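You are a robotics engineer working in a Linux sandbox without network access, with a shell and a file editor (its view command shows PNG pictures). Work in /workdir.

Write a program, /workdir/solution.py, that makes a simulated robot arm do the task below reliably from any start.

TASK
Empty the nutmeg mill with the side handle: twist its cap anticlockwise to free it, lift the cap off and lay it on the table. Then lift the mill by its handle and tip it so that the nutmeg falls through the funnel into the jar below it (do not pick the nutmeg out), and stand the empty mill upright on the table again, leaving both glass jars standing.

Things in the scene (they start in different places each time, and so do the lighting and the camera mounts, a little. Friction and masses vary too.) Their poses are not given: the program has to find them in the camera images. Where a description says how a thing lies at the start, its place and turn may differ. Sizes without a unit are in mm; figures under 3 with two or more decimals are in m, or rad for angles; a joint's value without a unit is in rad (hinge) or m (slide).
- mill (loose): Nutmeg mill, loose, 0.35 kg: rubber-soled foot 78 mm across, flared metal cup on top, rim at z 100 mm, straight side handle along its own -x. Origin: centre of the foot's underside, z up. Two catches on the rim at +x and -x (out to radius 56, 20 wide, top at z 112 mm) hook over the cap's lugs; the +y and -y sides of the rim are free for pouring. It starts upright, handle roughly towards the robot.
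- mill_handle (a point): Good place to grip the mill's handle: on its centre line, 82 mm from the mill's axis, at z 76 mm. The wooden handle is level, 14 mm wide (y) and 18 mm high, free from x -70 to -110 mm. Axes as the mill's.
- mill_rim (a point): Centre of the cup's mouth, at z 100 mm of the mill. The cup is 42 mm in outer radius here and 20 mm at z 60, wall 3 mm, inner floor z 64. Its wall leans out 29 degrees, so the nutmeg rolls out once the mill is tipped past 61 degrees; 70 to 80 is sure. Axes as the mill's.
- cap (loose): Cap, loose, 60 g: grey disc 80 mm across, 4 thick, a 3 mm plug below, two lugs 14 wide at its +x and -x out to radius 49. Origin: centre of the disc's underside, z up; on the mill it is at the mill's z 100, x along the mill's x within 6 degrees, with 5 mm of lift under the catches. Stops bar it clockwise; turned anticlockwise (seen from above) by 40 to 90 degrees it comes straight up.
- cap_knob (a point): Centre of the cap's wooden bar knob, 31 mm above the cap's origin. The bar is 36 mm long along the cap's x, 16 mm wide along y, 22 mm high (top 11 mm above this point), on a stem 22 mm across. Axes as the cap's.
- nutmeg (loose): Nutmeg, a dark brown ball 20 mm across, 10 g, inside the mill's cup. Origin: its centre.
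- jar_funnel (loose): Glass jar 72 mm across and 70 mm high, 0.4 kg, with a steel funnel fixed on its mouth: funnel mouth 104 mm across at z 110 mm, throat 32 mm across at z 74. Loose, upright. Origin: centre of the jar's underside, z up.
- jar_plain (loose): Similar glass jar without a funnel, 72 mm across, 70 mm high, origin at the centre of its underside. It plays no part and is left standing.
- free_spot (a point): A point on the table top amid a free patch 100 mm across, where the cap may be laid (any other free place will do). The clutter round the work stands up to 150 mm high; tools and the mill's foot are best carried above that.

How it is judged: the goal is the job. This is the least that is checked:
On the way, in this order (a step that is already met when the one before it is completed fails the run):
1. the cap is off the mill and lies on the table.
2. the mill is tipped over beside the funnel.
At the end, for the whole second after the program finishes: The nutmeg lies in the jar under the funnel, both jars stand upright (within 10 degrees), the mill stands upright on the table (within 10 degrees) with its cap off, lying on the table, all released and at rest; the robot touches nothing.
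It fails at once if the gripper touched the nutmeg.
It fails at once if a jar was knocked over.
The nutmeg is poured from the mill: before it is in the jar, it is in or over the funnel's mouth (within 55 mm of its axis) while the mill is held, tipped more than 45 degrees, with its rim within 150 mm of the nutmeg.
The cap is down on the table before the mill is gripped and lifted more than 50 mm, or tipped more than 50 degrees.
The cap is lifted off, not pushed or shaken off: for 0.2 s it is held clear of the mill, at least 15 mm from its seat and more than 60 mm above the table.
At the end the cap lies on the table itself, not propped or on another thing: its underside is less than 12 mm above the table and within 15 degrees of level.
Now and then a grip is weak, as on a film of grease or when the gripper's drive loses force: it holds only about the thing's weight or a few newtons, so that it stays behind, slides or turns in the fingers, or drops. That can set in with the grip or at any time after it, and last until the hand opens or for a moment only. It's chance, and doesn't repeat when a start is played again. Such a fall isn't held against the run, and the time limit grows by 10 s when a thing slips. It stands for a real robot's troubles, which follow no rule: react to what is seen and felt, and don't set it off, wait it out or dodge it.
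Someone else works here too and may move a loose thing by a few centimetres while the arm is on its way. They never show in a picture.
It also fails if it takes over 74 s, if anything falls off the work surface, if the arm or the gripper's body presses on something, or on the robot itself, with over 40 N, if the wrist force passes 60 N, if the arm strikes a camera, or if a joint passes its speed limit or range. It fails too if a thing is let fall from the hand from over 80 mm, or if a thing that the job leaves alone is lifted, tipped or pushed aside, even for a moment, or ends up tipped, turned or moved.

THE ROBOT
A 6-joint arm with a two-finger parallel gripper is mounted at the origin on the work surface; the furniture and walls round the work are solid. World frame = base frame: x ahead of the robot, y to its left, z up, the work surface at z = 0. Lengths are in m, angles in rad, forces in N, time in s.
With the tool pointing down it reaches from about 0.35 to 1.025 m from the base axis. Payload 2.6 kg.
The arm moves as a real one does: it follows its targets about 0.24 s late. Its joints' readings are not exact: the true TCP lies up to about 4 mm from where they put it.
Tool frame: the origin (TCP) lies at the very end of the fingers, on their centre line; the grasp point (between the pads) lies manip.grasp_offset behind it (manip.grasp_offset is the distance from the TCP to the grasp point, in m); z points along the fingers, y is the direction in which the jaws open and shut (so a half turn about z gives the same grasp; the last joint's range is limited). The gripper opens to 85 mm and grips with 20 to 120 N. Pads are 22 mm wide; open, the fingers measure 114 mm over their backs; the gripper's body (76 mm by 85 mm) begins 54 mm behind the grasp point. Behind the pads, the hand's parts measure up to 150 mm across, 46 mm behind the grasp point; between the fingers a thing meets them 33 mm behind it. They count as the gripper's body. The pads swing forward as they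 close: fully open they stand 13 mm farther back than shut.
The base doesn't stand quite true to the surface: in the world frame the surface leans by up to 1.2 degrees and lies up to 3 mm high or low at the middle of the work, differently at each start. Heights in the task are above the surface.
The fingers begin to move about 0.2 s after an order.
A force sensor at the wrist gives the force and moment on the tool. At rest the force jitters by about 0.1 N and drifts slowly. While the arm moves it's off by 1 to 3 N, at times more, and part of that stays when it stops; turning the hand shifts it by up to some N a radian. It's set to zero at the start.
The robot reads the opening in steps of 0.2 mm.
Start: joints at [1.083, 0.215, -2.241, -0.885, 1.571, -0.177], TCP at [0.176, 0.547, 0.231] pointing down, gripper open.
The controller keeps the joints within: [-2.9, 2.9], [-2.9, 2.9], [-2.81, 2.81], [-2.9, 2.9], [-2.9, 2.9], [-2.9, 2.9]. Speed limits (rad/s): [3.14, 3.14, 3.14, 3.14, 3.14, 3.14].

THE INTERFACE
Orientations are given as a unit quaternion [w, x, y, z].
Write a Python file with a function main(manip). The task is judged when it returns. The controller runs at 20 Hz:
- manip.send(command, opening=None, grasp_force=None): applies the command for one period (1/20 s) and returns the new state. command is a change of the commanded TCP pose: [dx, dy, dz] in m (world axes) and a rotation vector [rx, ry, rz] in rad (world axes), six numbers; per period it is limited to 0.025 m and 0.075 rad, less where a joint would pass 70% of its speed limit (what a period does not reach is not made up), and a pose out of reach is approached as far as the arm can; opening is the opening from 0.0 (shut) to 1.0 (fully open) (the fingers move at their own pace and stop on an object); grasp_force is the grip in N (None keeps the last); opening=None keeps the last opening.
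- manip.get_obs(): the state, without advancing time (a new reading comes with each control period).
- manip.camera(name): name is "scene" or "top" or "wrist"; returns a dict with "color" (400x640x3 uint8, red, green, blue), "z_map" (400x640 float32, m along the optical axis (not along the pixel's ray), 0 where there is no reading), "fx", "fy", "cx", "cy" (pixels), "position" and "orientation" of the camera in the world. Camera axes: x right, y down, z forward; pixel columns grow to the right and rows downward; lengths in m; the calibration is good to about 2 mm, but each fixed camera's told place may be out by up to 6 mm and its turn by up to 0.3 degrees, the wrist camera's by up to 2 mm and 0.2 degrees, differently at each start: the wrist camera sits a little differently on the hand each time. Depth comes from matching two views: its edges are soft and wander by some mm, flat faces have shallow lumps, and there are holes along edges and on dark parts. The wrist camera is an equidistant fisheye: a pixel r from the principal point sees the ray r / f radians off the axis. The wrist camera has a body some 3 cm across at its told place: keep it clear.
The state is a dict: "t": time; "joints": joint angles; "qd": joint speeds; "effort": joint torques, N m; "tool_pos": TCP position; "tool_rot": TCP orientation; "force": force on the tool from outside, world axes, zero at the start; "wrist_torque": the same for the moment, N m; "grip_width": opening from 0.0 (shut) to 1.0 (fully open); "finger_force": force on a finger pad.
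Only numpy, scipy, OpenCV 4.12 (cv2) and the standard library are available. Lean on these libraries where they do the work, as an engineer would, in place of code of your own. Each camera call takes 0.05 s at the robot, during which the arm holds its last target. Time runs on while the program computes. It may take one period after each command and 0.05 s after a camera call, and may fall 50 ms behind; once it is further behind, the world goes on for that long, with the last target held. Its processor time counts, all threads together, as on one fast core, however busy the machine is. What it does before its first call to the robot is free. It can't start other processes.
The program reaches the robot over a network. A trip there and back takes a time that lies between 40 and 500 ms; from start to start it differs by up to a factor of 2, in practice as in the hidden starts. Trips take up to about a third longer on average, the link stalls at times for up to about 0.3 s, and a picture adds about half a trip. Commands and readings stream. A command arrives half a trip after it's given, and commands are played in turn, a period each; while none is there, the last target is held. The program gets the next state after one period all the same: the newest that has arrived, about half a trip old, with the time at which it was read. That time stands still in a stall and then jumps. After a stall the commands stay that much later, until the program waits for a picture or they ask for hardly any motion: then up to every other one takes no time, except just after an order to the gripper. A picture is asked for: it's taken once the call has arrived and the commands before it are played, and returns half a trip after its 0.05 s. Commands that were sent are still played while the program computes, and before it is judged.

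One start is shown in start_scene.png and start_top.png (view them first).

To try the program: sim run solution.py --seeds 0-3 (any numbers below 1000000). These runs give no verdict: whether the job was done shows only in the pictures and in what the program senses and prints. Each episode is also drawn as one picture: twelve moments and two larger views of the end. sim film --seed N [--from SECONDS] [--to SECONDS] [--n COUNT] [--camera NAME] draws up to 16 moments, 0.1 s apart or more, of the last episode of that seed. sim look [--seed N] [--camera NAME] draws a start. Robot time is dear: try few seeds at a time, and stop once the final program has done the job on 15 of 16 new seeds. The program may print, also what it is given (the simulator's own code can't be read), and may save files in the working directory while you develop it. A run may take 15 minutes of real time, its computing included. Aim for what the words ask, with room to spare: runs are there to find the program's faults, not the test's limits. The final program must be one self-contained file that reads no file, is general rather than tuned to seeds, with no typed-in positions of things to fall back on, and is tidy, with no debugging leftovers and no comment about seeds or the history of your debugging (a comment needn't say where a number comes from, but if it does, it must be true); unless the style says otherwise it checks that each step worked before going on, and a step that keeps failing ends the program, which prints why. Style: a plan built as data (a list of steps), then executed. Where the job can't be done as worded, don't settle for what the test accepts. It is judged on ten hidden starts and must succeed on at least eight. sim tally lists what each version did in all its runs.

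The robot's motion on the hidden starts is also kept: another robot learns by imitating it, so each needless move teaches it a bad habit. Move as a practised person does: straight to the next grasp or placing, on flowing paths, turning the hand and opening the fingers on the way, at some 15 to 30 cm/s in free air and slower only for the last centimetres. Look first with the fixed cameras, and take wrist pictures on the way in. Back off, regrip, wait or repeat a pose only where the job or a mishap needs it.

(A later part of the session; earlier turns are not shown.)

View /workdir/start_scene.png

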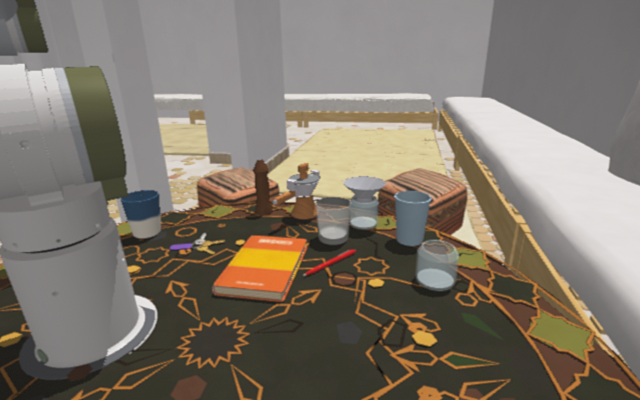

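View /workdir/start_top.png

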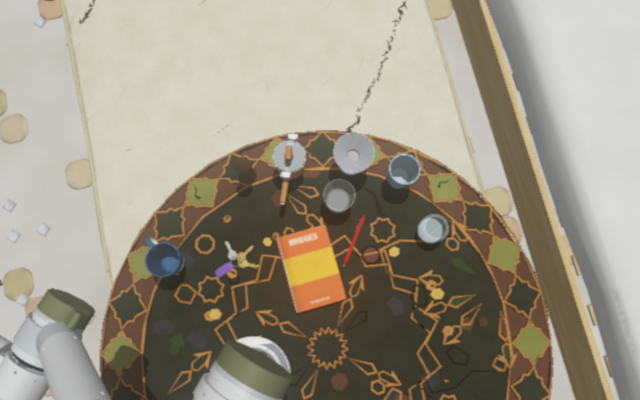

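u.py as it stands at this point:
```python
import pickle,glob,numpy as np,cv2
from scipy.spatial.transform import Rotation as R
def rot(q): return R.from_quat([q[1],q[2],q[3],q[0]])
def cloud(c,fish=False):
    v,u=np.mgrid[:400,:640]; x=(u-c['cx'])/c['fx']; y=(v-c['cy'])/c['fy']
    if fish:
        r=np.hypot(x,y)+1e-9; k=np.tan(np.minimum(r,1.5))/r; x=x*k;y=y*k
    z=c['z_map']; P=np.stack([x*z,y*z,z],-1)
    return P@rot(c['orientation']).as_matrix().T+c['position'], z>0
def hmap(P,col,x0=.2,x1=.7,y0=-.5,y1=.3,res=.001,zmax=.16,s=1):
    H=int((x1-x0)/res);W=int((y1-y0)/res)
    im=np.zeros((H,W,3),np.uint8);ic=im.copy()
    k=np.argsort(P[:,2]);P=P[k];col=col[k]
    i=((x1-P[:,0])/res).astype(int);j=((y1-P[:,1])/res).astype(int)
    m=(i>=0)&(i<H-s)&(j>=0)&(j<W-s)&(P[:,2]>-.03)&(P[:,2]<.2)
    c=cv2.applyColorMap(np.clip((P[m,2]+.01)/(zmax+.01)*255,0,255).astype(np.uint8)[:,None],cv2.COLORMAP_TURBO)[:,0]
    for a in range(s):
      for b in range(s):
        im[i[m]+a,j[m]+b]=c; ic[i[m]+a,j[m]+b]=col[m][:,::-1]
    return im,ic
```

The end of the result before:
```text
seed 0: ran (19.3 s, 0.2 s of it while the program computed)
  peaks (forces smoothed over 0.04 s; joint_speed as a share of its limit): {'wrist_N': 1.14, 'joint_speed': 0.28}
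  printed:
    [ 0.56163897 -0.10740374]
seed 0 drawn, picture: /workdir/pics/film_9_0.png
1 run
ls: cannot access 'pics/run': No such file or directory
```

```bash
cd /workdir; python3 -c "
from u import *
log,pics=pickle.load(open('data/ex.pkl','rb'))
rows=[]
for tag,n,c,o in pics:
    if n!='wrist':continue
    P,m=cloud(c,True);h=cv2.applyColorMap(np.clip((P[...,2]+.01)/.17*255,0,255).astype(np.uint8),cv2.COLORMAP_TURBO);h[~m]=0
    rows.append(np.hstack([c['color'][...,::-1],h]));print(tag,c['z_map'][m].min(),c['position'],o['tool_pos'],o['t'])
cv2.imwrite('a.png',np.vstack(rows[:4]));cv2.imwrite('b.png',np.vstack(rows[4:]))
for p,q,o in log[::4]: print(round(o['t'],2),np.round(p,4),np.round((o['tool_pos']-p)*1e3,1),np.round(o['force'],1),np.round(o['wrist_torque'],2),np.round(o['joints'],2),round(o['grip_width'],2))
"
```

View /workdir/pics/film_9_0.png

View /workdir/a.png

View /workdir/b.png

```text
moving 0.050003923 [0.53773749 0.07449842 0.42990032] [0.47528726 0.05423531 0.28604693] 2.75
z26 0.050433744 [ 0.63109223 -0.1162303   0.40829698] [ 0.56234093 -0.10494585  0.26482886] 4.525
z20 0.05057699 [ 0.63185929 -0.11764303  0.34937168] [ 0.56291637 -0.10582971  0.20545013] 5.9917
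z165 0.050224736 [ 0.63162862 -0.1175507   0.31385577] [ 0.56272541 -0.10575361  0.17017991] 7.175
handle 0.052621298 [ 0.55218027 -0.11768045  0.33812299] [ 0.48293647 -0.10591273  0.19459108] 8.7917
free 0.052950148 [0.51939314 0.08357169 0.33775752] [0.46244194 0.04319672 0.19449454] 10.9
fun 0.052948862 [ 0.51324382 -0.17889868  0.42736165] [ 0.45078584 -0.14777163  0.28423954] 13.625
0.4 [0.1754 0.5451 0.2268] [-0.3  0.9  0. ] [-0.1 -0.5 -0.3] [-0.02 -0.   -0.  ] [ 1.08  0.22 -2.24 -0.88  1.57 -0.18] 1.0
0.61 [0.1859 0.5279 0.2286] [-10.9  18.2  -1.8] [-0.1 -0.5 -0.3] [-0.02  0.01 -0.  ] [ 1.08  0.22 -2.24 -0.88  1.57 -0.18] 1.0
0.82 [0.2082 0.4913 0.2325] [-26.7  47.5  -1.5] [-1.4  0.9  0.3] [0.05 0.05 0.  ] [ 1.07  0.2  -2.25 -0.88  1.57 -0.18] 1.0
1.02 [0.2394 0.44   0.2379] [-41.5  71.9  -2.9] [ 0.4  0.7 -0.5] [0.02 0.02 0.01] [ 1.02  0.16 -2.3  -0.89  1.57 -0.18] 1.0
1.21 [0.2769 0.3785 0.2444] [-53.3  93.9  -3.8] [ 0.5  1.3 -0.8] [ 0.01  0.03 -0.  ] [ 0.93  0.09 -2.36 -0.89  1.57 -0.18] 1.0
1.39 [0.3178 0.3114 0.2515] [-62.3 112.6  -3.8] [-0.1  1.3 -1. ] [ 0.    0.01 -0.  ] [ 0.82  0.01 -2.43 -0.88  1.57 -0.2 ] 1.0
1.61 [0.3595 0.2431 0.2588] [-61.6 112.9  -3.4] [0.1 1.3 0.2] [-0.02  0.01 -0.01] [ 0.65 -0.08 -2.49 -0.85  1.57 -0.23] 1.0
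1.81 [0.399  0.1782 0.2656] [-61.  112.2  -3.2] [-0.3  0.4 -1.1] [-0.02 -0.   -0.  ] [ 0.48 -0.15 -2.52 -0.81  1.57 -0.28] 1.0
2.02 [0.4337 0.1212 0.2717] [-55.4 100.5  -3.4] [ 0.5 -0.3  0.3] [-0.02 -0.02 -0.01] [ 0.3  -0.18 -2.52 -0.78  1.57 -0.34] 1.0
2.22 [0.4608 0.0768 0.2764] [-47.6  83.3  -2. ] [-1.  -1.4 -0.2] [-0.06  0.02 -0.  ] [ 0.14 -0.19 -2.5  -0.76  1.57 -0.38] 1.0
2.4 [0.4776 0.0493 0.2793] [-35.7  62.5   1.6] [ 0.5 -0.7 -1.1] [-0.05  0.   -0.  ] [ 0.02 -0.17 -2.47 -0.75  1.57 -0.4 ] 1.0
2.8 [0.482  0.0418 0.2799] [-4.6  9.1  5.9] [ 0.9 -1.  -0.9] [-0.07 -0.02 -0.  ] [-0.11 -0.11 -2.4  -0.74  1.57 -0.42] 1.0
2.99 [0.4906 0.0258 0.2778] [-9.3 19.9  7.1] [ 0.3 -0.3 -0.4] [-0.02 -0.   -0.  ] [-0.12 -0.1  -2.39 -0.73  1.57 -0.42] 1.0
3.19 [ 0.507  -0.0049  0.2737] [-21.4  41.9   9.1] [ 0.  -0.3  0. ] [-0.    0.01 -0.01] [-0.14 -0.09 -2.39 -0.73  1.57 -0.42] 0.76
3.4 [ 0.5266 -0.0418  0.2688] [-27.7  55.   11.2] [-0.5 -0.3  0.2] [-0.01  0.01  0.  ] [-0.18 -0.05 -2.37 -0.75  1.57 -0.42] 0.55
3.6 [ 0.5452 -0.0766  0.2641] [-28.2  56.9  11.6] [-0.4 -0.4 -1.5] [-0.05  0.   -0.  ] [-0.24 -0.   -2.33 -0.77  1.57 -0.41] 0.55
3.77 [ 0.5582 -0.101   0.2609] [-24.5  50.3  10.8] [ 0.6 -1.2  0.1] [-0.05 -0.01 -0.01] [-0.29  0.05 -2.29 -0.78  1.57 -0.4 ] 0.55
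3.99 [ 0.5616 -0.1074  0.26  ] [-10.6  23.9   7.2] [ 0.2 -0.1  0.3] [-0.05 -0.01 -0.  ] [-0.33  0.1  -2.25 -0.79  1.57 -0.38] 0.55
4.2 [ 0.5616 -0.1074  0.26  ] [-1.9  7.   4.9] [ 0.7 -0.9 -0.2] [-0.04 -0.01 -0.01] [-0.36  0.13 -2.22 -0.8   1.57 -0.37] 0.55
4.74 [ 0.5616 -0.1074  0.2591] [0.9 2.  5.6] [ 0.2 -0.6 -0.5] [-0.03  0.01 -0.01] [-0.36  0.14 -2.22 -0.8   1.57 -0.37] 0.55
4.95 [ 0.5616 -0.1074  0.2425] [ 1.3  1.6 22.2] [ 0.1 -0.3 -0.6] [-0.03  0.02 -0.  ] [-0.36  0.14 -2.22 -0.8   1.57 -0.37] 0.55
5.15 [ 0.5616 -0.1074  0.2175] [ 4.   0.6 40.8] [-0.7 -1.  -0.1] [-0.04 -0.01  0.  ] [-0.36  0.16 -2.22 -0.83  1.57 -0.37] 0.55
5.35 [ 0.5616 -0.1074  0.2009] [ 2.5  1.1 34.4] [ 0.4 -0.5  0.3] [-0.03 -0.   -0.  ] [-0.37  0.21 -2.25 -0.9   1.57 -0.37] 0.55
5.53 [ 0.5616 -0.1074  0.2   ] [ 2.   1.2 15.8] [ 0.7 -0.8 -0.5] [-0.05 -0.01 -0.01] [-0.37  0.25 -2.27 -0.96  1.57 -0.37] 0.55
5.74 [ 0.5616 -0.1074  0.2   ] [1.5 1.5 7. ] [ 0.7 -0.8 -0.2] [-0.04 -0.02 -0.01] [-0.37  0.27 -2.28 -0.99  1.57 -0.37] 0.55
6.13 [ 0.5616 -0.1074  0.1945] [ 1.1  1.6 10.5] [ 0.4 -0.4 -0.6] [-0.04  0.   -0.01] [-0.37  0.27 -2.28 -1.    1.57 -0.37] 0.55
6.33 [ 0.5616 -0.1074  0.1782] [ 1.4  1.6 24.6] [ 0.3 -0.5  0.3] [-0.02 -0.01 -0.01] [-0.36  0.28 -2.29 -1.01  1.57 -0.37] 0.55
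6.54 [ 0.5616 -0.1074  0.1657] [ 1.2  1.6 25.8] [-0.1 -1.  -0.1] [-0.04 -0.   -0.  ] [-0.37  0.31 -2.3  -1.04  1.57 -0.37] 0.55
6.74 [ 0.5616 -0.1074  0.165 ] [ 0.7  1.8 11.9] [ 0.1 -0.5 -0.5] [-0.03  0.   -0.  ] [-0.37  0.35 -2.31 -1.09  1.57 -0.37] 0.55
6.92 [ 0.5616 -0.1074  0.165 ] [0.8 1.7 6.2] [ 0.  -0.1 -0.2] [-0.02  0.   -0.  ] [-0.37  0.36 -2.31 -1.11  1.57 -0.37] 0.55
7.5 [ 0.5543 -0.1074  0.1673] [8.4 1.7 2.5] [ 0.4 -0.5 -0.4] [-0.04 -0.01  0.  ] [-0.37  0.37 -2.31 -1.12  1.57 -0.37] 0.55
7.68 [ 0.5291 -0.1074  0.1752] [30.1  1.8 -7.6] [ 0.7 -0.3 -0.6] [-0.02 -0.06 -0.01] [-0.37  0.37 -2.32 -1.12  1.57 -0.37] 0.47
7.89 [ 0.5002 -0.1074  0.1842] [ 42.9   1.7 -10.5] [ 1.2 -0.  -0.1] [-0.04 -0.03 -0.01] [-0.38  0.33 -2.36 -1.12  1.57 -0.38] 0.4
8.1 [ 0.4825 -0.1074  0.1897] [34.6  1.2 -5. ] [ 0.4 -0.3 -0.1] [-0.03  0.01  0.  ] [-0.4   0.26 -2.42 -1.12  1.57 -0.4 ] 0.4
8.28 [ 0.4816 -0.1074  0.19  ] [15.3  0.8  3. ] [ 0.3 -0.4  0.1] [-0.04  0.03 -0.01] [-0.41  0.2  -2.47 -1.12  1.57 -0.41] 0.4
8.49 [ 0.4816 -0.1074  0.19  ] [4.2 1.2 4.9] [ 0.3 -0.5 -0.1] [-0.04  0.   -0.01] [-0.42  0.18 -2.49 -1.11  1.57 -0.42] 0.4
9.28 [ 0.4808 -0.101   0.19  ] [ 1.8 -4.9  4.6] [ 0.3 -0.5 -0.2] [-0.03 -0.   -0.  ] [-0.42  0.17 -2.5  -1.11  1.57 -0.42] 0.4
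9.45 [ 0.4775 -0.0766  0.19  ] [  4.3 -28.8   4.5] [ 0.2 -1.4 -0.2] [-0.11  0.01 -0.01] [-0.42  0.17 -2.5  -1.11  1.57 -0.43] 0.4
9.67 [ 0.4729 -0.0418  0.19  ] [  6.4 -49.3   3.8] [ 0.4 -1.5  0.5] [-0.06  0.01  0.01] [-0.4   0.16 -2.51 -1.11  1.57 -0.48] 0.4
9.88 [ 0.468  -0.0049  0.19  ] [  8.  -61.9   3.4] [-0.1 -0.7 -0.1] [-0.06 -0.01  0.  ] [-0.35  0.15 -2.53 -1.11  1.57 -0.56] 0.4
10.08 [0.4639 0.0258 0.19  ] [  7.7 -58.    3.5] [ 0.5  0.4 -0.2] [-0.02 -0.    0.  ] [-0.29  0.13 -2.55 -1.11  1.57 -0.68] 0.4
10.27 [0.4617 0.0418 0.19  ] [  5.7 -42.7   3.6] [-0.6 -0.6 -0.9] [-0.03 -0.01  0.  ] [-0.22  0.12 -2.56 -1.11  1.57 -0.79] 0.4
10.47 [0.4616 0.0426 0.19  ] [  1.9 -15.2   3.7] [ 0.6  0.6 -0.1] [ 0.02 -0.01  0.01] [-0.16  0.12 -2.57 -1.11  1.57 -0.88] 0.4
10.68 [0.4616 0.0426 0.19  ] [ 0.8 -2.6  4.2] [ 0.4 -0.2  0.2] [-0.01 -0.   -0.  ] [-0.14  0.12 -2.57 -1.12  1.58 -0.92] 0.4
11.37 [0.4614 0.0388 0.1918] [1.1 5.3 2.9] [-0.3 -0.2 -0.5] [-0.03  0.01  0.  ] [-0.13  0.12 -2.57 -1.12  1.58 -0.93] 0.4
11.57 [0.4605 0.0236 0.1989] [ 2.5 20.2 -2.7] [ 0.2  0.7 -0.6] [0.03 0.   0.  ] [-0.13  0.11 -2.57 -1.12  1.58 -0.93] 0.29
11.78 [ 4.590e-01 -4.000e-04  2.101e-01] [  1.9  34.2 -10.3] [ 0.3 -0.2 -0.1] [-0.   -0.02 -0.  ] [-0.15  0.09 -2.57 -1.1   1.58 -0.89] 0.16
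11.97 [ 0.4573 -0.0299  0.2239] [  1.3  44.2 -16.2] [ 0.4 -0.6 -0.7] [-0.02  0.01  0.01] [-0.2   0.06 -2.56 -1.05  1.58 -0.82] 0.16
12.18 [ 0.4553 -0.0617  0.2387] [  2.   50.8 -19.3] [ 0.4 -0.  -1.2] [-0.01 -0.01  0.  ] [-0.25  0.01 -2.55 -1.    1.58 -0.73] 0.16
12.38 [ 0.4535 -0.0928  0.2533] [  2.4  52.5 -20. ] [ 0.  -0.1 -0.8] [-0.03 -0.   -0.  ] [-0.32 -0.03 -2.53 -0.94  1.58 -0.63] 0.16
12.57 [ 0.4518 -0.1199  0.2659] [  2.4  50.1 -18.8] [ 0.3  1.2 -0.2] [-0.03 -0.01 -0.01] [-0.38 -0.07 -2.51 -0.87  1.58 -0.52] 0.16
12.76 [ 0.4506 -0.1399  0.2753] [  2.1  42.4 -15. ] [ 0.  -0.4  0. ] [-0.04 -0.01 -0.  ] [-0.44 -0.1  -2.48 -0.82  1.58 -0.42] 0.16
12.97 [ 0.45   -0.1496  0.2798] [ 1.1 26.2 -7.4] [ 1.1 -1.4  0.2] [-0.07 -0.01 -0.02] [-0.49 -0.12 -2.45 -0.77  1.58 -0.32] 0.16
13.16 [ 0.45 -0.15  0.28] [ 0.2 11.7 -0.6] [ 0.6 -0.8 -0. ] [-0.05  0.   -0.  ] [-0.52 -0.12 -2.43 -0.74  1.58 -0.27] 0.16
13.36 [ 0.45 -0.15  0.28] [0.6 4.2 3.2] [ 0.2 -0.9 -0.2] [-0.05  0.01 -0.01] [-0.53 -0.13 -2.42 -0.73  1.57 -0.24] 0.16
14.07 [ 0.4501 -0.15    0.2801] [0.7 1.7 4.5] [ 0.1 -0.5 -0.3] [-0.03  0.   -0.  ] [-0.53 -0.13 -2.41 -0.73  1.57 -0.23] 0.16
14.3 [ 0.4508 -0.15    0.2808] [-0.3  1.   3.9] [ 0.1 -0.3 -0.2] [-0.03  0.01 -0.  ] [-0.54 -0.13 -2.41 -0.72  1.57 -0.23] 0.16
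14.5 [ 0.4518 -0.15    0.2818] [-0.8  1.3  3.2] [ 0.4 -0.4 -0. ] [-0.05  0.   -0.01] [-0.54 -0.13 -2.4  -0.7   1.59 -0.25] 0.16
14.7 [ 0.4531 -0.15    0.2831] [-1.2  1.4  2.6] [ 0.4 -0.4 -0.8] [-0.09  0.01 -0.01] [-0.56 -0.13 -2.38 -0.66  1.63 -0.29] 0.16
14.9 [ 0.4547 -0.15    0.2847] [-1.7  1.4  2.7] [ 0.1 -0.9 -0.7] [-0.14 -0.01 -0.01] [-0.59 -0.13 -2.35 -0.59  1.68 -0.35] 0.16
15.1 [ 0.4566 -0.15    0.2866] [-1.8  1.2  4.8] [ 0.  -0.   0.5] [-0.21 -0.   -0.  ] [-0.61 -0.13 -2.31 -0.5   1.74 -0.43] 0.16
15.3 [ 0.4585 -0.15    0.2885] [-2.2  1.2  4.3] [ 0.2 -0.8 -0.5] [-0.3  -0.02 -0.02] [-0.64 -0.11 -2.25 -0.38  1.8  -0.51] 0.16
15.5 [ 0.4605 -0.15    0.2905] [-2.4  1.1  3.9] [ 0.2 -0.8  0.1] [-0.36 -0.02 -0.  ] [-0.67 -0.08 -2.18 -0.26  1.86 -0.61] 0.16
15.69 [ 0.4625 -0.15    0.2925] [-2.5  1.1  3.7] [ 0.9 -0.5 -0.6] [-0.43 -0.06 -0.01] [-0.7  -0.04 -2.1  -0.12  1.91 -0.71] 0.16
15.9 [ 0.4644 -0.15    0.2944] [-2.3  1.   3.7] [ 0.4 -0.2 -0.5] [-0.52 -0.07 -0.01] [-0.72  0.02 -2.01  0.03  1.96 -0.83] 0.16
16.1 [ 0.4661 -0.15    0.2961] [-2.   0.9  3.7] [ 0.5 -0.4 -0.3] [-0.59 -0.1  -0.  ] [-0.73  0.08 -1.92  0.17  1.99 -0.93] 0.16
16.29 [ 0.4676 -0.15    0.2976] [-1.7  0.8  3.8] [ 0.4 -0.9 -0.3] [-0.64 -0.12 -0.  ] [-0.74  0.14 -1.83  0.31  2.02 -1.03] 0.16
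16.49 [ 0.4688 -0.15    0.2988] [-1.1  0.7  4. ] [ 0.5 -0.2 -0.5] [-0.7  -0.16 -0.02] [-0.74  0.21 -1.75  0.43  2.03 -1.12] 0.16
16.7 [ 0.4696 -0.15    0.2996] [-0.5  0.6  4.3] [-0.2  0.1 -0.4] [-0.71 -0.18 -0.01] [-0.75  0.27 -1.67  0.53  2.04 -1.2 ] 0.16
16.89 [ 0.47 -0.15  0.3 ] [0.2 0.5 4.8] [ 1.  -0.7 -0. ] [-0.74 -0.21 -0.02] [-0.75  0.31 -1.62  0.61  2.04 -1.25] 0.16
17.08 [ 0.47 -0.15  0.3 ] [0.7 0.5 4.9] [ 0.4 -0.4  0.5] [-0.73 -0.2  -0.02] [-0.75  0.34 -1.58  0.66  2.04 -1.29] 0.16
17.3 [ 0.47 -0.15  0.3 ] [0.7 0.6 4.7] [ 0.1 -0.4 -0.3] [-0.76 -0.22 -0.01] [-0.75  0.36 -1.56  0.68  2.04 -1.31] 0.16
```

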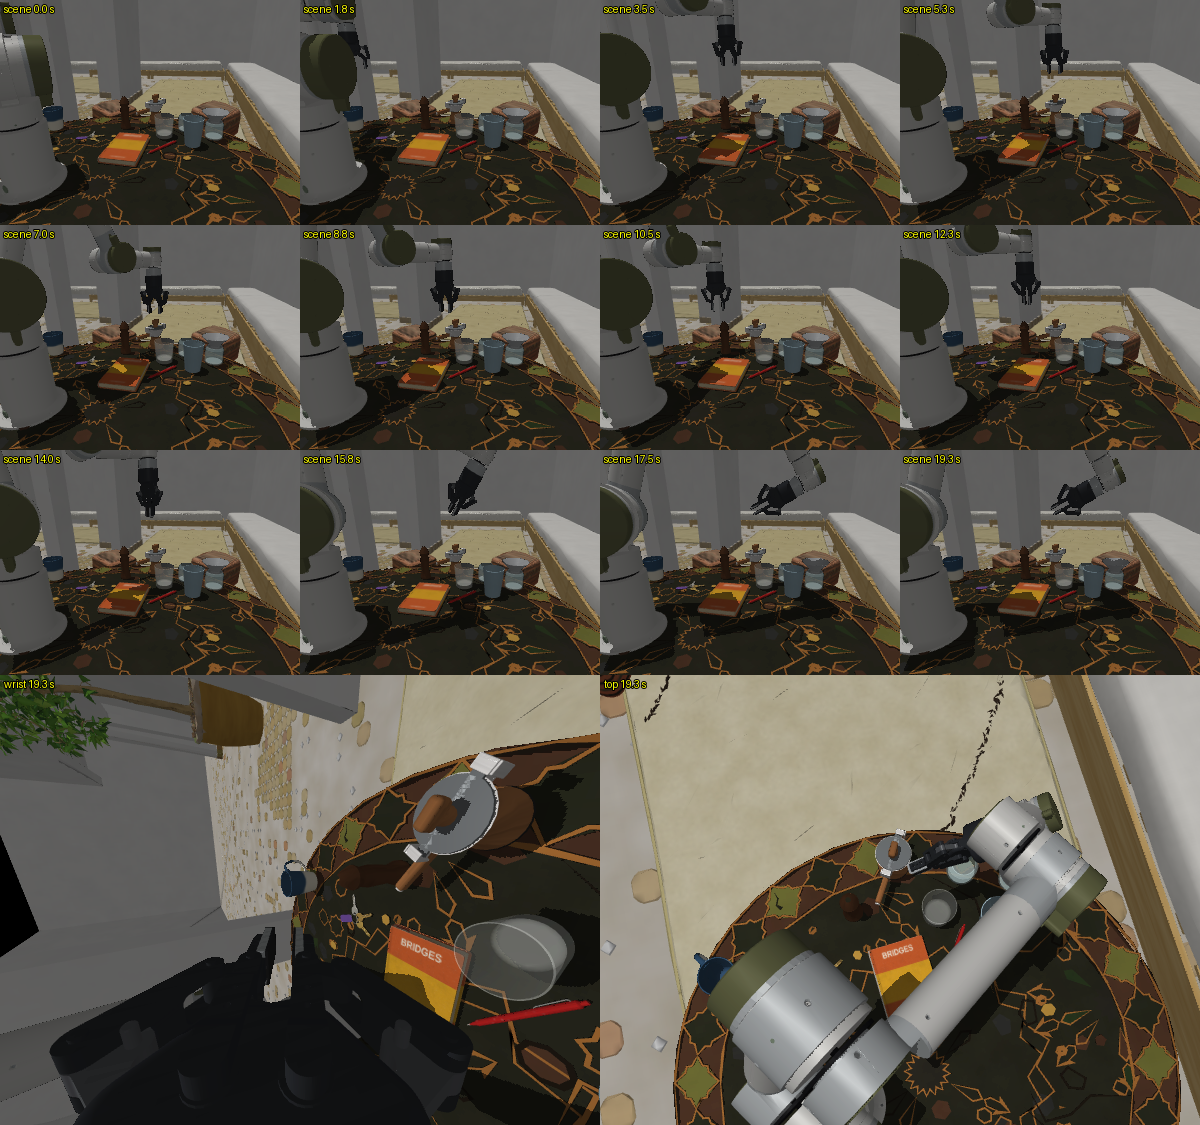

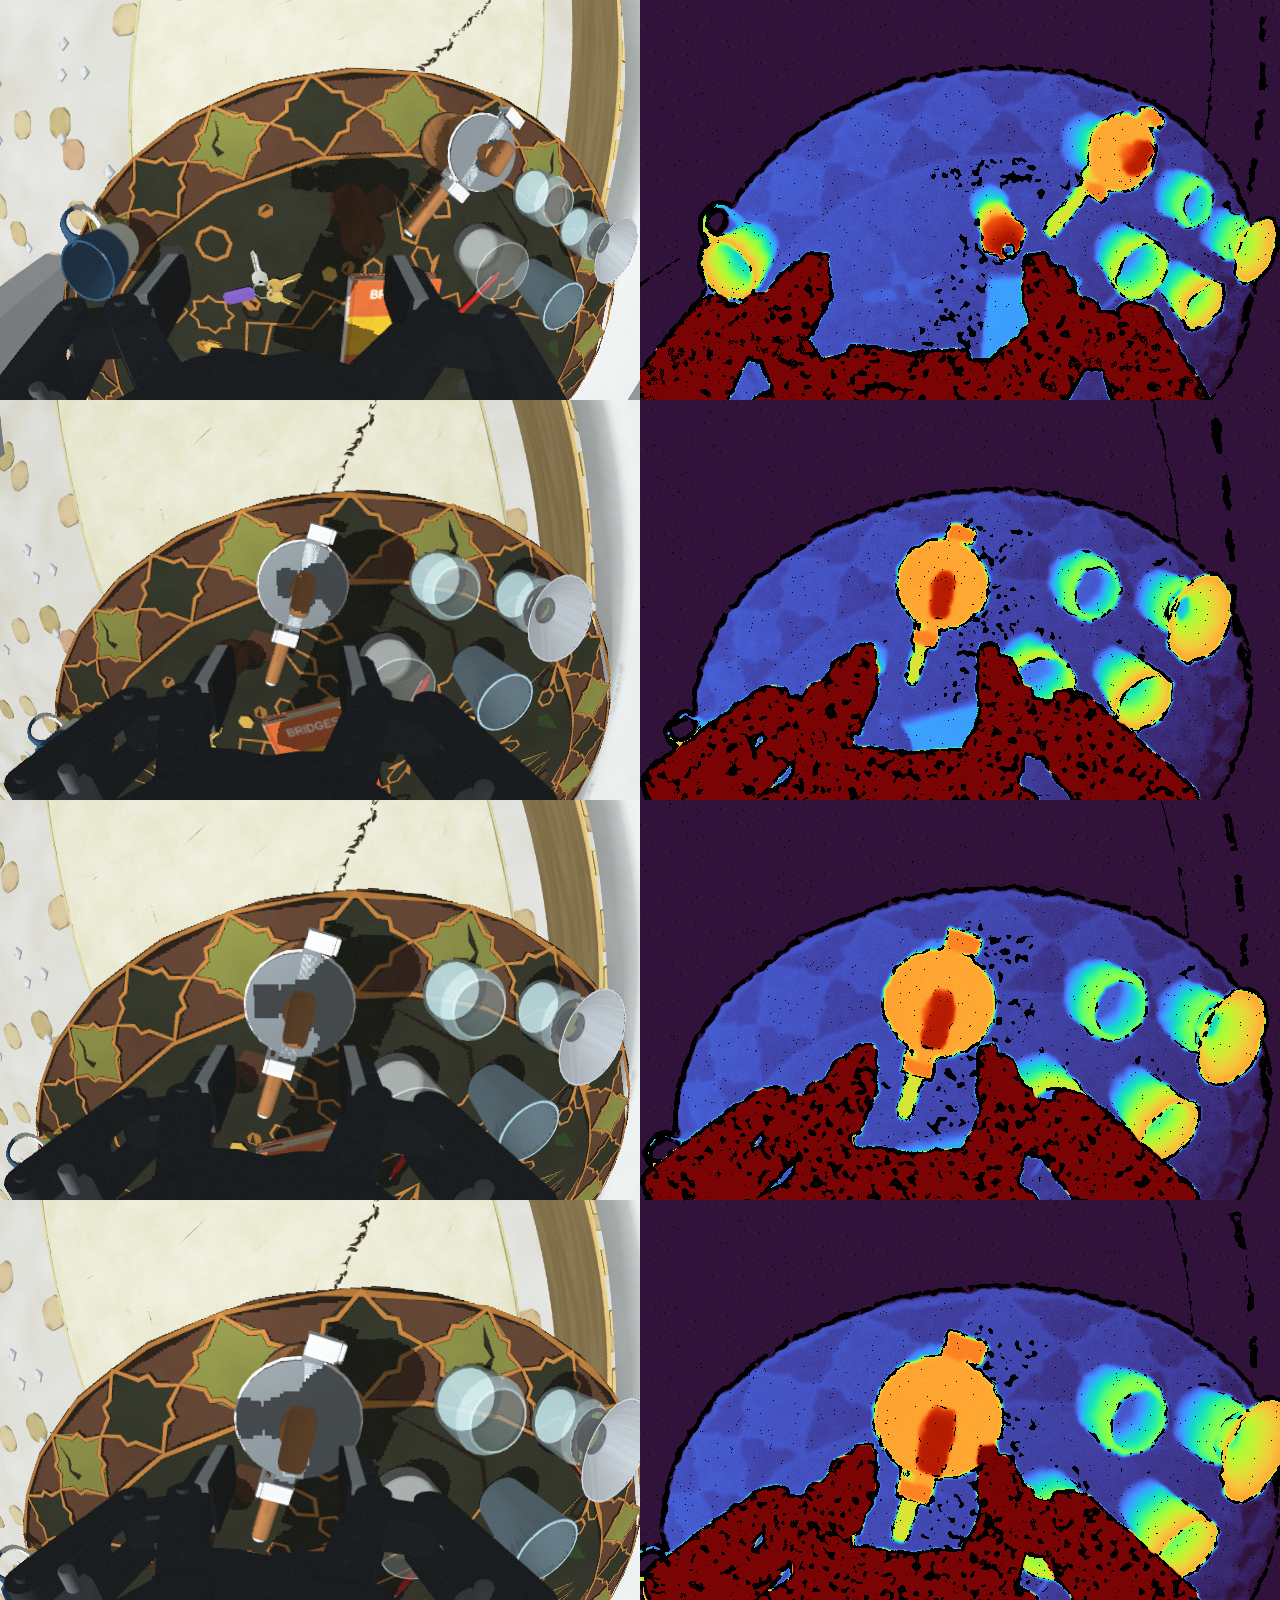

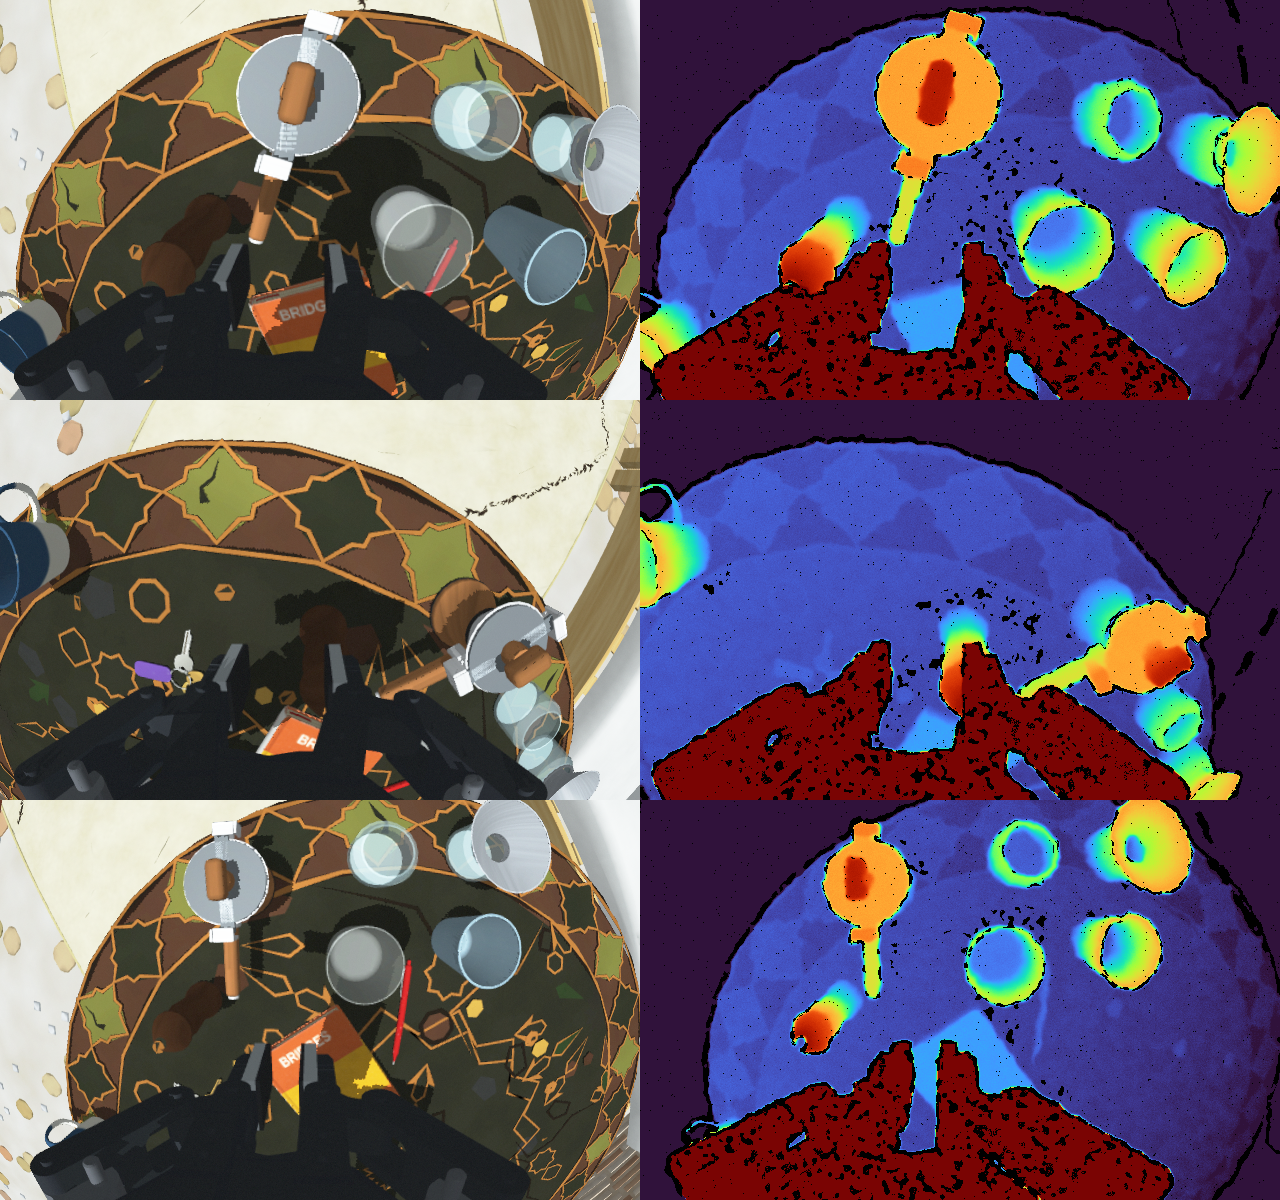

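```bash
cd /workdir; cat > fk.py <<'E'
from u import *
from scipy.optimize import least_squares
log,pics=pickle.load(open('data/ex.pkl','rb'))
Q=np.array([o['joints'] for _,_,o in log]);P=np.array([o['tool_pos'] for _,_,o in log]);Rm=np.array([rot(o['tool_rot']).as_matrix() for _,_,o in log])
import itertools
def E(a,t): return R.from_euler(a,t[:,None]).as_matrix()
best=[]
for s5,s6,o5,o6 in itertools.product((1,-1),(1,-1),range(4),range(4)):
  for sg in(1,-1):
    A=E('z',Q[:,0]);B=A@E('y',sg*(Q[:,1]-Q[:,2]+Q[:,3]-np.pi/2))
    C=B@E('x',s5*(Q[:,4]-np.pi/2)+o5*np.pi/2)@E('x',0*Q[:,0]+np.pi)@E('z',s6*Q[:,5]+o6*np.pi/2)
    best.append((abs(C-Rm).max(),s5,s6,o5,o6,sg))
print(sorted(best)[:3])
_,s5,s6,o5,o6,sg=sorted(best)[0]
A=E('z',Q[:,0]);A2=A@E('y',sg*Q[:,1]);A3=A@E('y',sg*(Q[:,1]-Q[:,2]));B=A@E('y',sg*(Q[:,1]-Q[:,2]+Q[:,3]-np.pi/2))
M=np.stack([np.tile([0,0,1.],(len(Q),1)),A[:,:,0],A[:,:,1],A2[:,:,2],A2[:,:,0],A3[:,:,2],A3[:,:,0],B[:,:,0],B[:,:,2],Rm[:,:,2]],-1).reshape(-1,10)
x=np.linalg.lstsq(M,P.ravel(),rcond=None)[0];print(x.round(4),abs(M@x-P.ravel()).max())
ims=[]
for tag,n,c,o in pics:
    if tag in('z20','handle','fun','moving') and n=='wrist':
        Pw,m=cloud(c,True);T=rot(o['tool_rot']).inv().apply(Pw[m]-o['tool_pos'])*1e3
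        T=T[(T[:,2]<5)&(abs(T[:,1])<100)&(abs(T[:,0])<60)]
        print(tag,o['grip_width'])
        for z in range(-130,5,10):
            k=T[(T[:,2]>z)&(T[:,2]<z+10)]
            if len(k)>20:print('  ',z,np.percentile(k[:,1],[.3,99.7]).round(),np.percentile(k[:,0],[50,99.5]).round())
        im=np.zeros((450,600,3),np.uint8);i=((T[:,2]+140)*3).astype(int).clip(0,449);j=((T[:,1]+100)*3).astype(int).clip(0,599)
        im[i,j]=cv2.applyColorMap((T[:,0]*6).clip(0,255).astype(np.uint8)[:,None],cv2.COLORMAP_TURBO)[:,0];ims.append(im)
cv2.imwrite('a.png',np.vstack([np.hstack(ims[:2]),np.hstack(ims[2:])]))
S=[c['color'][...,::-1] for t,n,c,o in pics if n=='scene' and t in('handle','fun','roll','free')]
cv2.imwrite('b.png',np.vstack([np.hstack(S[:2]),np.hstack(S[2:])]))
E
python3 fk.py
```

View /workdir/a.png

View /workdir/b.png

```text
[(np.float64(4.730093168547628e-13), 1, 1, 0, 0, 1), (np.float64(0.6694670561653953), -1, 1, 0, 0, 1), (np.float64(1.0002291649261466), -1, 1, 1, 0, 1)]
[ 0.3252 -0.      0.1015  0.4438  0.      0.374   0.      0.2344 -0.
  0.2381] 5.551115123125783e-16
moving 1.0001405152224825
   -110 [-78.  59.] [ 8. 17.]
   -100 [-82.  63.] [13. 17.]
   -90 [-82.  64.] [ 8. 15.]
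   -80 [-86.  71.] [ 8. 15.]
   -70 [-87.  74.] [ 3. 12.]
   -60 [-94.  84.] [ 6. 11.]
   -50 [-94.  82.] [ 5. 10.]
   -40 [-89.  87.] [ 4. 10.]
   -30 [-86.  82.] [2. 9.]
   -20 [-99.  71.] [-3.  9.]
   -10 [-90.  64.] [-10.   5.]
   0 [-97.  61.] [-16.  -2.]
z20 0.549695550351288
   -110 [-73.  68.] [12. 20.]
   -100 [-73.  71.] [12. 20.]
   -90 [-68.  71.] [11. 18.]
   -80 [-73.  70.] [11. 17.]
   -70 [-69.  68.] [ 9. 16.]
   -60 [-70.  61.] [ 7. 13.]
   -50 [-77.  74.] [ 8. 13.]
   -40 [-87.  67.] [ 8. 11.]
   -30 [-86.  75.] [ 7. 11.]
   -20 [-80.  75.] [ 7. 11.]
   -10 [-87.  67.] [ 3. 10.]
   0 [-79.  44.] [-3.  6.]
handle 0.40081967213114755
   -110 [-64.  64.] [12. 20.]
   -100 [-72.  69.] [12. 20.]
   -90 [-74.  70.] [11. 18.]
   -80 [-69.  68.] [11. 18.]
   -70 [-66.  78.] [11. 17.]
   -60 [-59.  57.] [ 7. 13.]
   -50 [-66.  74.] [10. 14.]
   -40 [-69.  61.] [ 8. 11.]
   -30 [-71.  64.] [ 8. 11.]
   -20 [-75.  60.] [ 7. 11.]
   -10 [-86.  66.] [ 4. 11.]
   0 [-85.  67.] [0. 8.]
fun 0.16032786885245903
   -110 [-18.  -8.] [19. 20.]
   -100 [-64.  64.] [11. 20.]
   -90 [-71.  68.] [11. 17.]
   -80 [-69.  67.] [10. 17.]
   -70 [-69.  65.] [11. 17.]
   -60 [-56.  69.] [ 7. 13.]
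   -50 [-80.  72.] [10. 13.]
   -40 [-71.  65.] [ 8. 11.]
   -30 [-64.  74.] [ 7. 11.]
   -20 [-62.  86.] [ 6. 11.]
   -10 [-67.  85.] [ 5. 11.]
   0 [-74.  62.] [-0.  7.]
```

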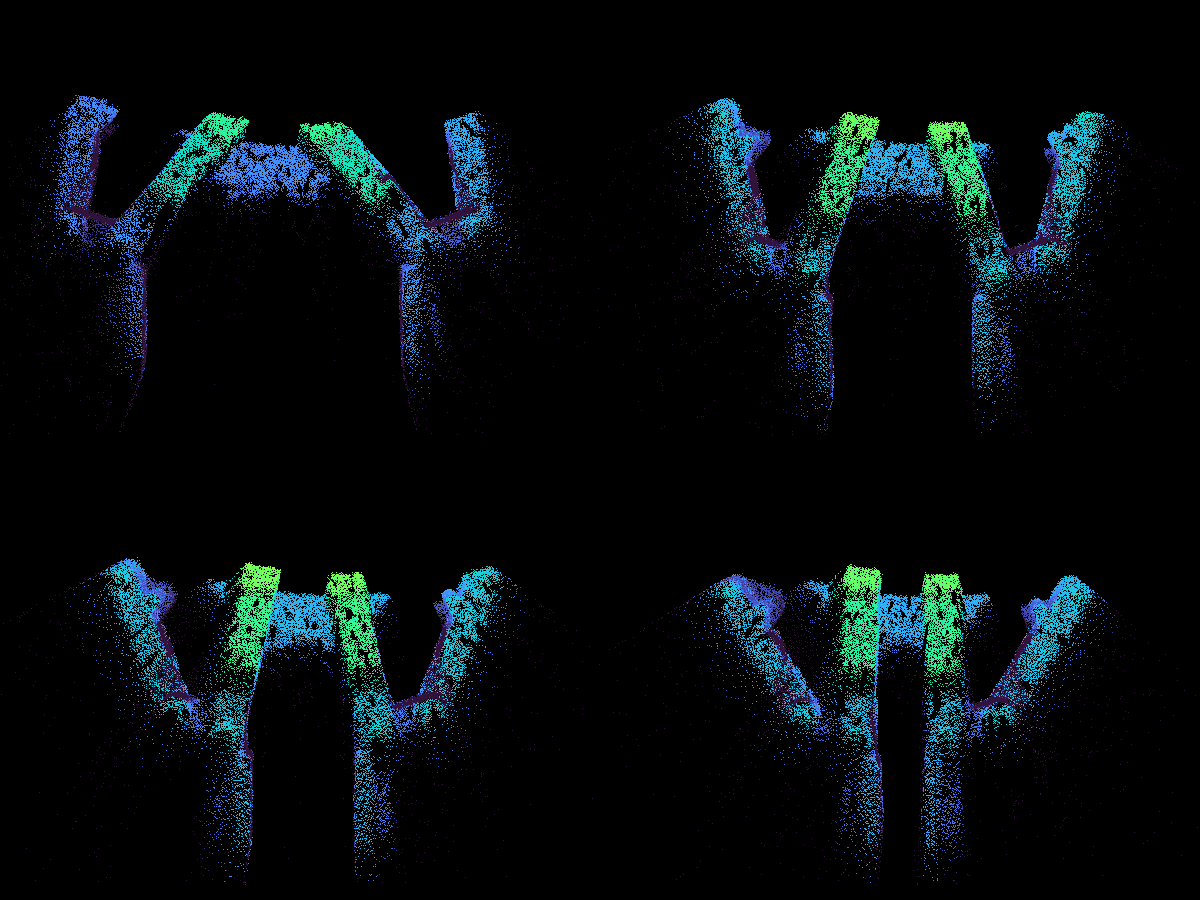

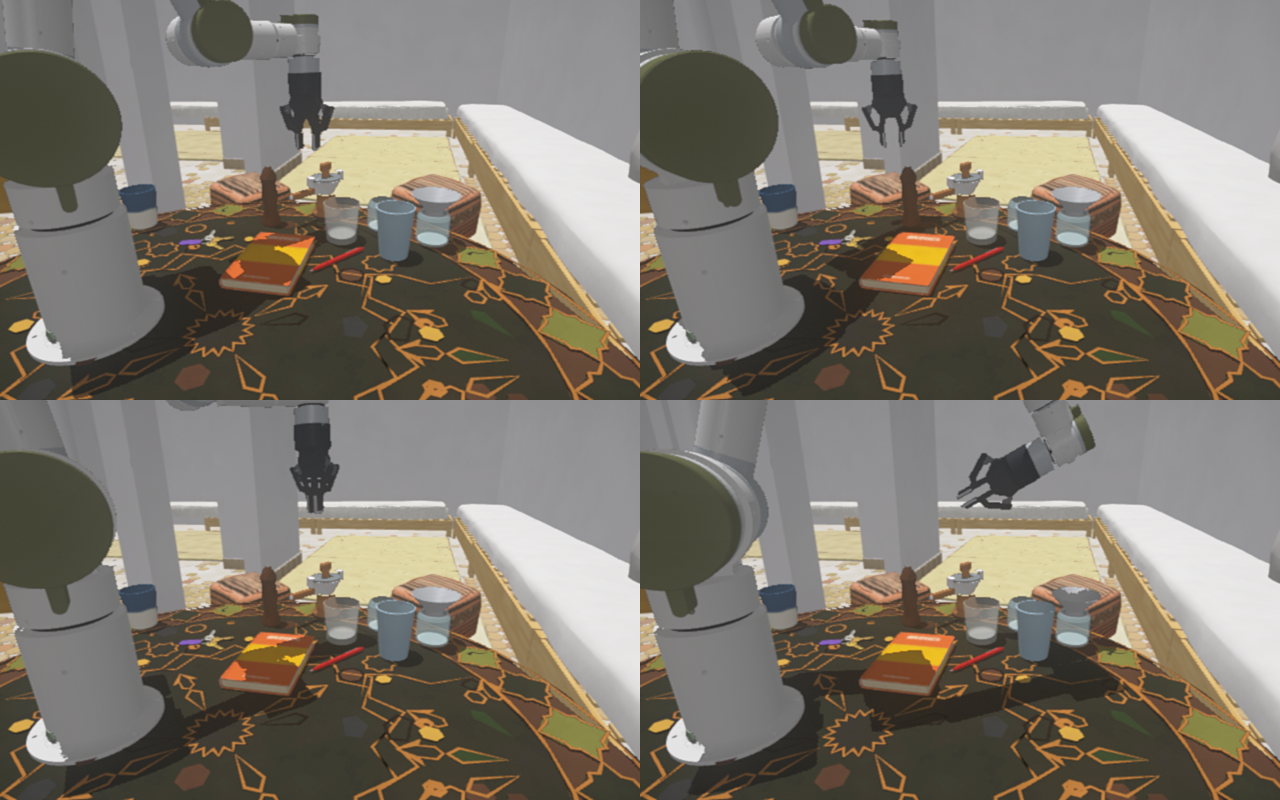

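```bash
cd /workdir; cat > t1.py <<'E'
from u import *
log,pics=pickle.load(open('data/ex.pkl','rb'))
def plane(P):
    k=P[(abs(P[:,2])<.03)&(np.hypot(P[:,0],P[:,1])>.2)][::5]
    A=np.c_[k[:,:2],np.ones(len(k))];m=np.ones(len(k),bool)
    for t in(.012,.008,.005,.004):
        c=np.linalg.lstsq(A[m],k[m,2],rcond=None)[0];m=abs(A@c-k[:,2])<t
    return c
rows=[]
for tag,n,c,o in pics:
    P,m=cloud(c,n=='wrist');cf=plane(P[m]);print(tag,n,(cf*1e3).round(1),round(1e3*cf@[.5,0,1],1))
    if n=='wrist' and tag in('moving','free','z26') or (tag,n)==('start','top'):
        h=P[...,2]-P[...,:2]@cf[:2]-cf[2]
        im=cv2.applyColorMap(np.clip((h+.005)/.012*255,0,255).astype(np.uint8),cv2.COLORMAP_TURBO);im[~m]=0;rows.append(im)
cv2.imwrite('a.png',np.vstack([np.hstack(rows[:2]),np.hstack(rows[2:])]))
r=[]
for f in sorted(glob.glob('data/s_*')):
    d=pickle.load(open(f,'rb'));P,m=cloud(d['top']);cf=plane(P[m]);P[...,2]-=P[...,:2]@cf[:2]+cf[2]
    r.append(hmap(P[m],d['top']['color'][m],s=2,x0=.25,x1=.7,y0=-.55,y1=.4,res=.0015)[0])
cv2.imwrite('b.png',np.vstack([np.hstack(r[i:i+2]) for i in(0,2,4,6)]))
E
python3 t1.py
```

View /workdir/a.png

View /workdir/b.png

```text
start top [ 0.5 11.6 -4. ] -3.7
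start scene [-3.6 16.   7.6] 5.8
moving wrist [ 0.3 14.8  3. ] 3.2
z26 wrist [ 2.5 14.4  2.5] 3.8
z26 top [ 0.1 12.2 -3.7] -3.7
z20 wrist [ 2.5 14.4  2.6] 3.9
z165 wrist [ 2.9 14.1  2.4] 3.9
z165 scene [-4.4 15.8  7.6] 5.4
handle wrist [ 3.1 13.8  2.6] 4.2
handle scene [-3.7 15.7  7.5] 5.7
handle top [ 0.1 11.9 -4.1] -4.1
free wrist [-0.9 10.7  4.2] 3.8
free top [ 1.  12.2 -3.5] -3.0
free scene [-3.6 15.8  7.5] 5.7
fun wrist [ 4.9 13.5  1.8] 4.3
fun top [-1.2 11.7 -3.7] -4.3
fun scene [-3.6 16.1  7.6] 5.8
roll scene [-3.9 15.8  7.6] 5.7
roll top [ 1.1 12.3 -3.7] -3.2
```

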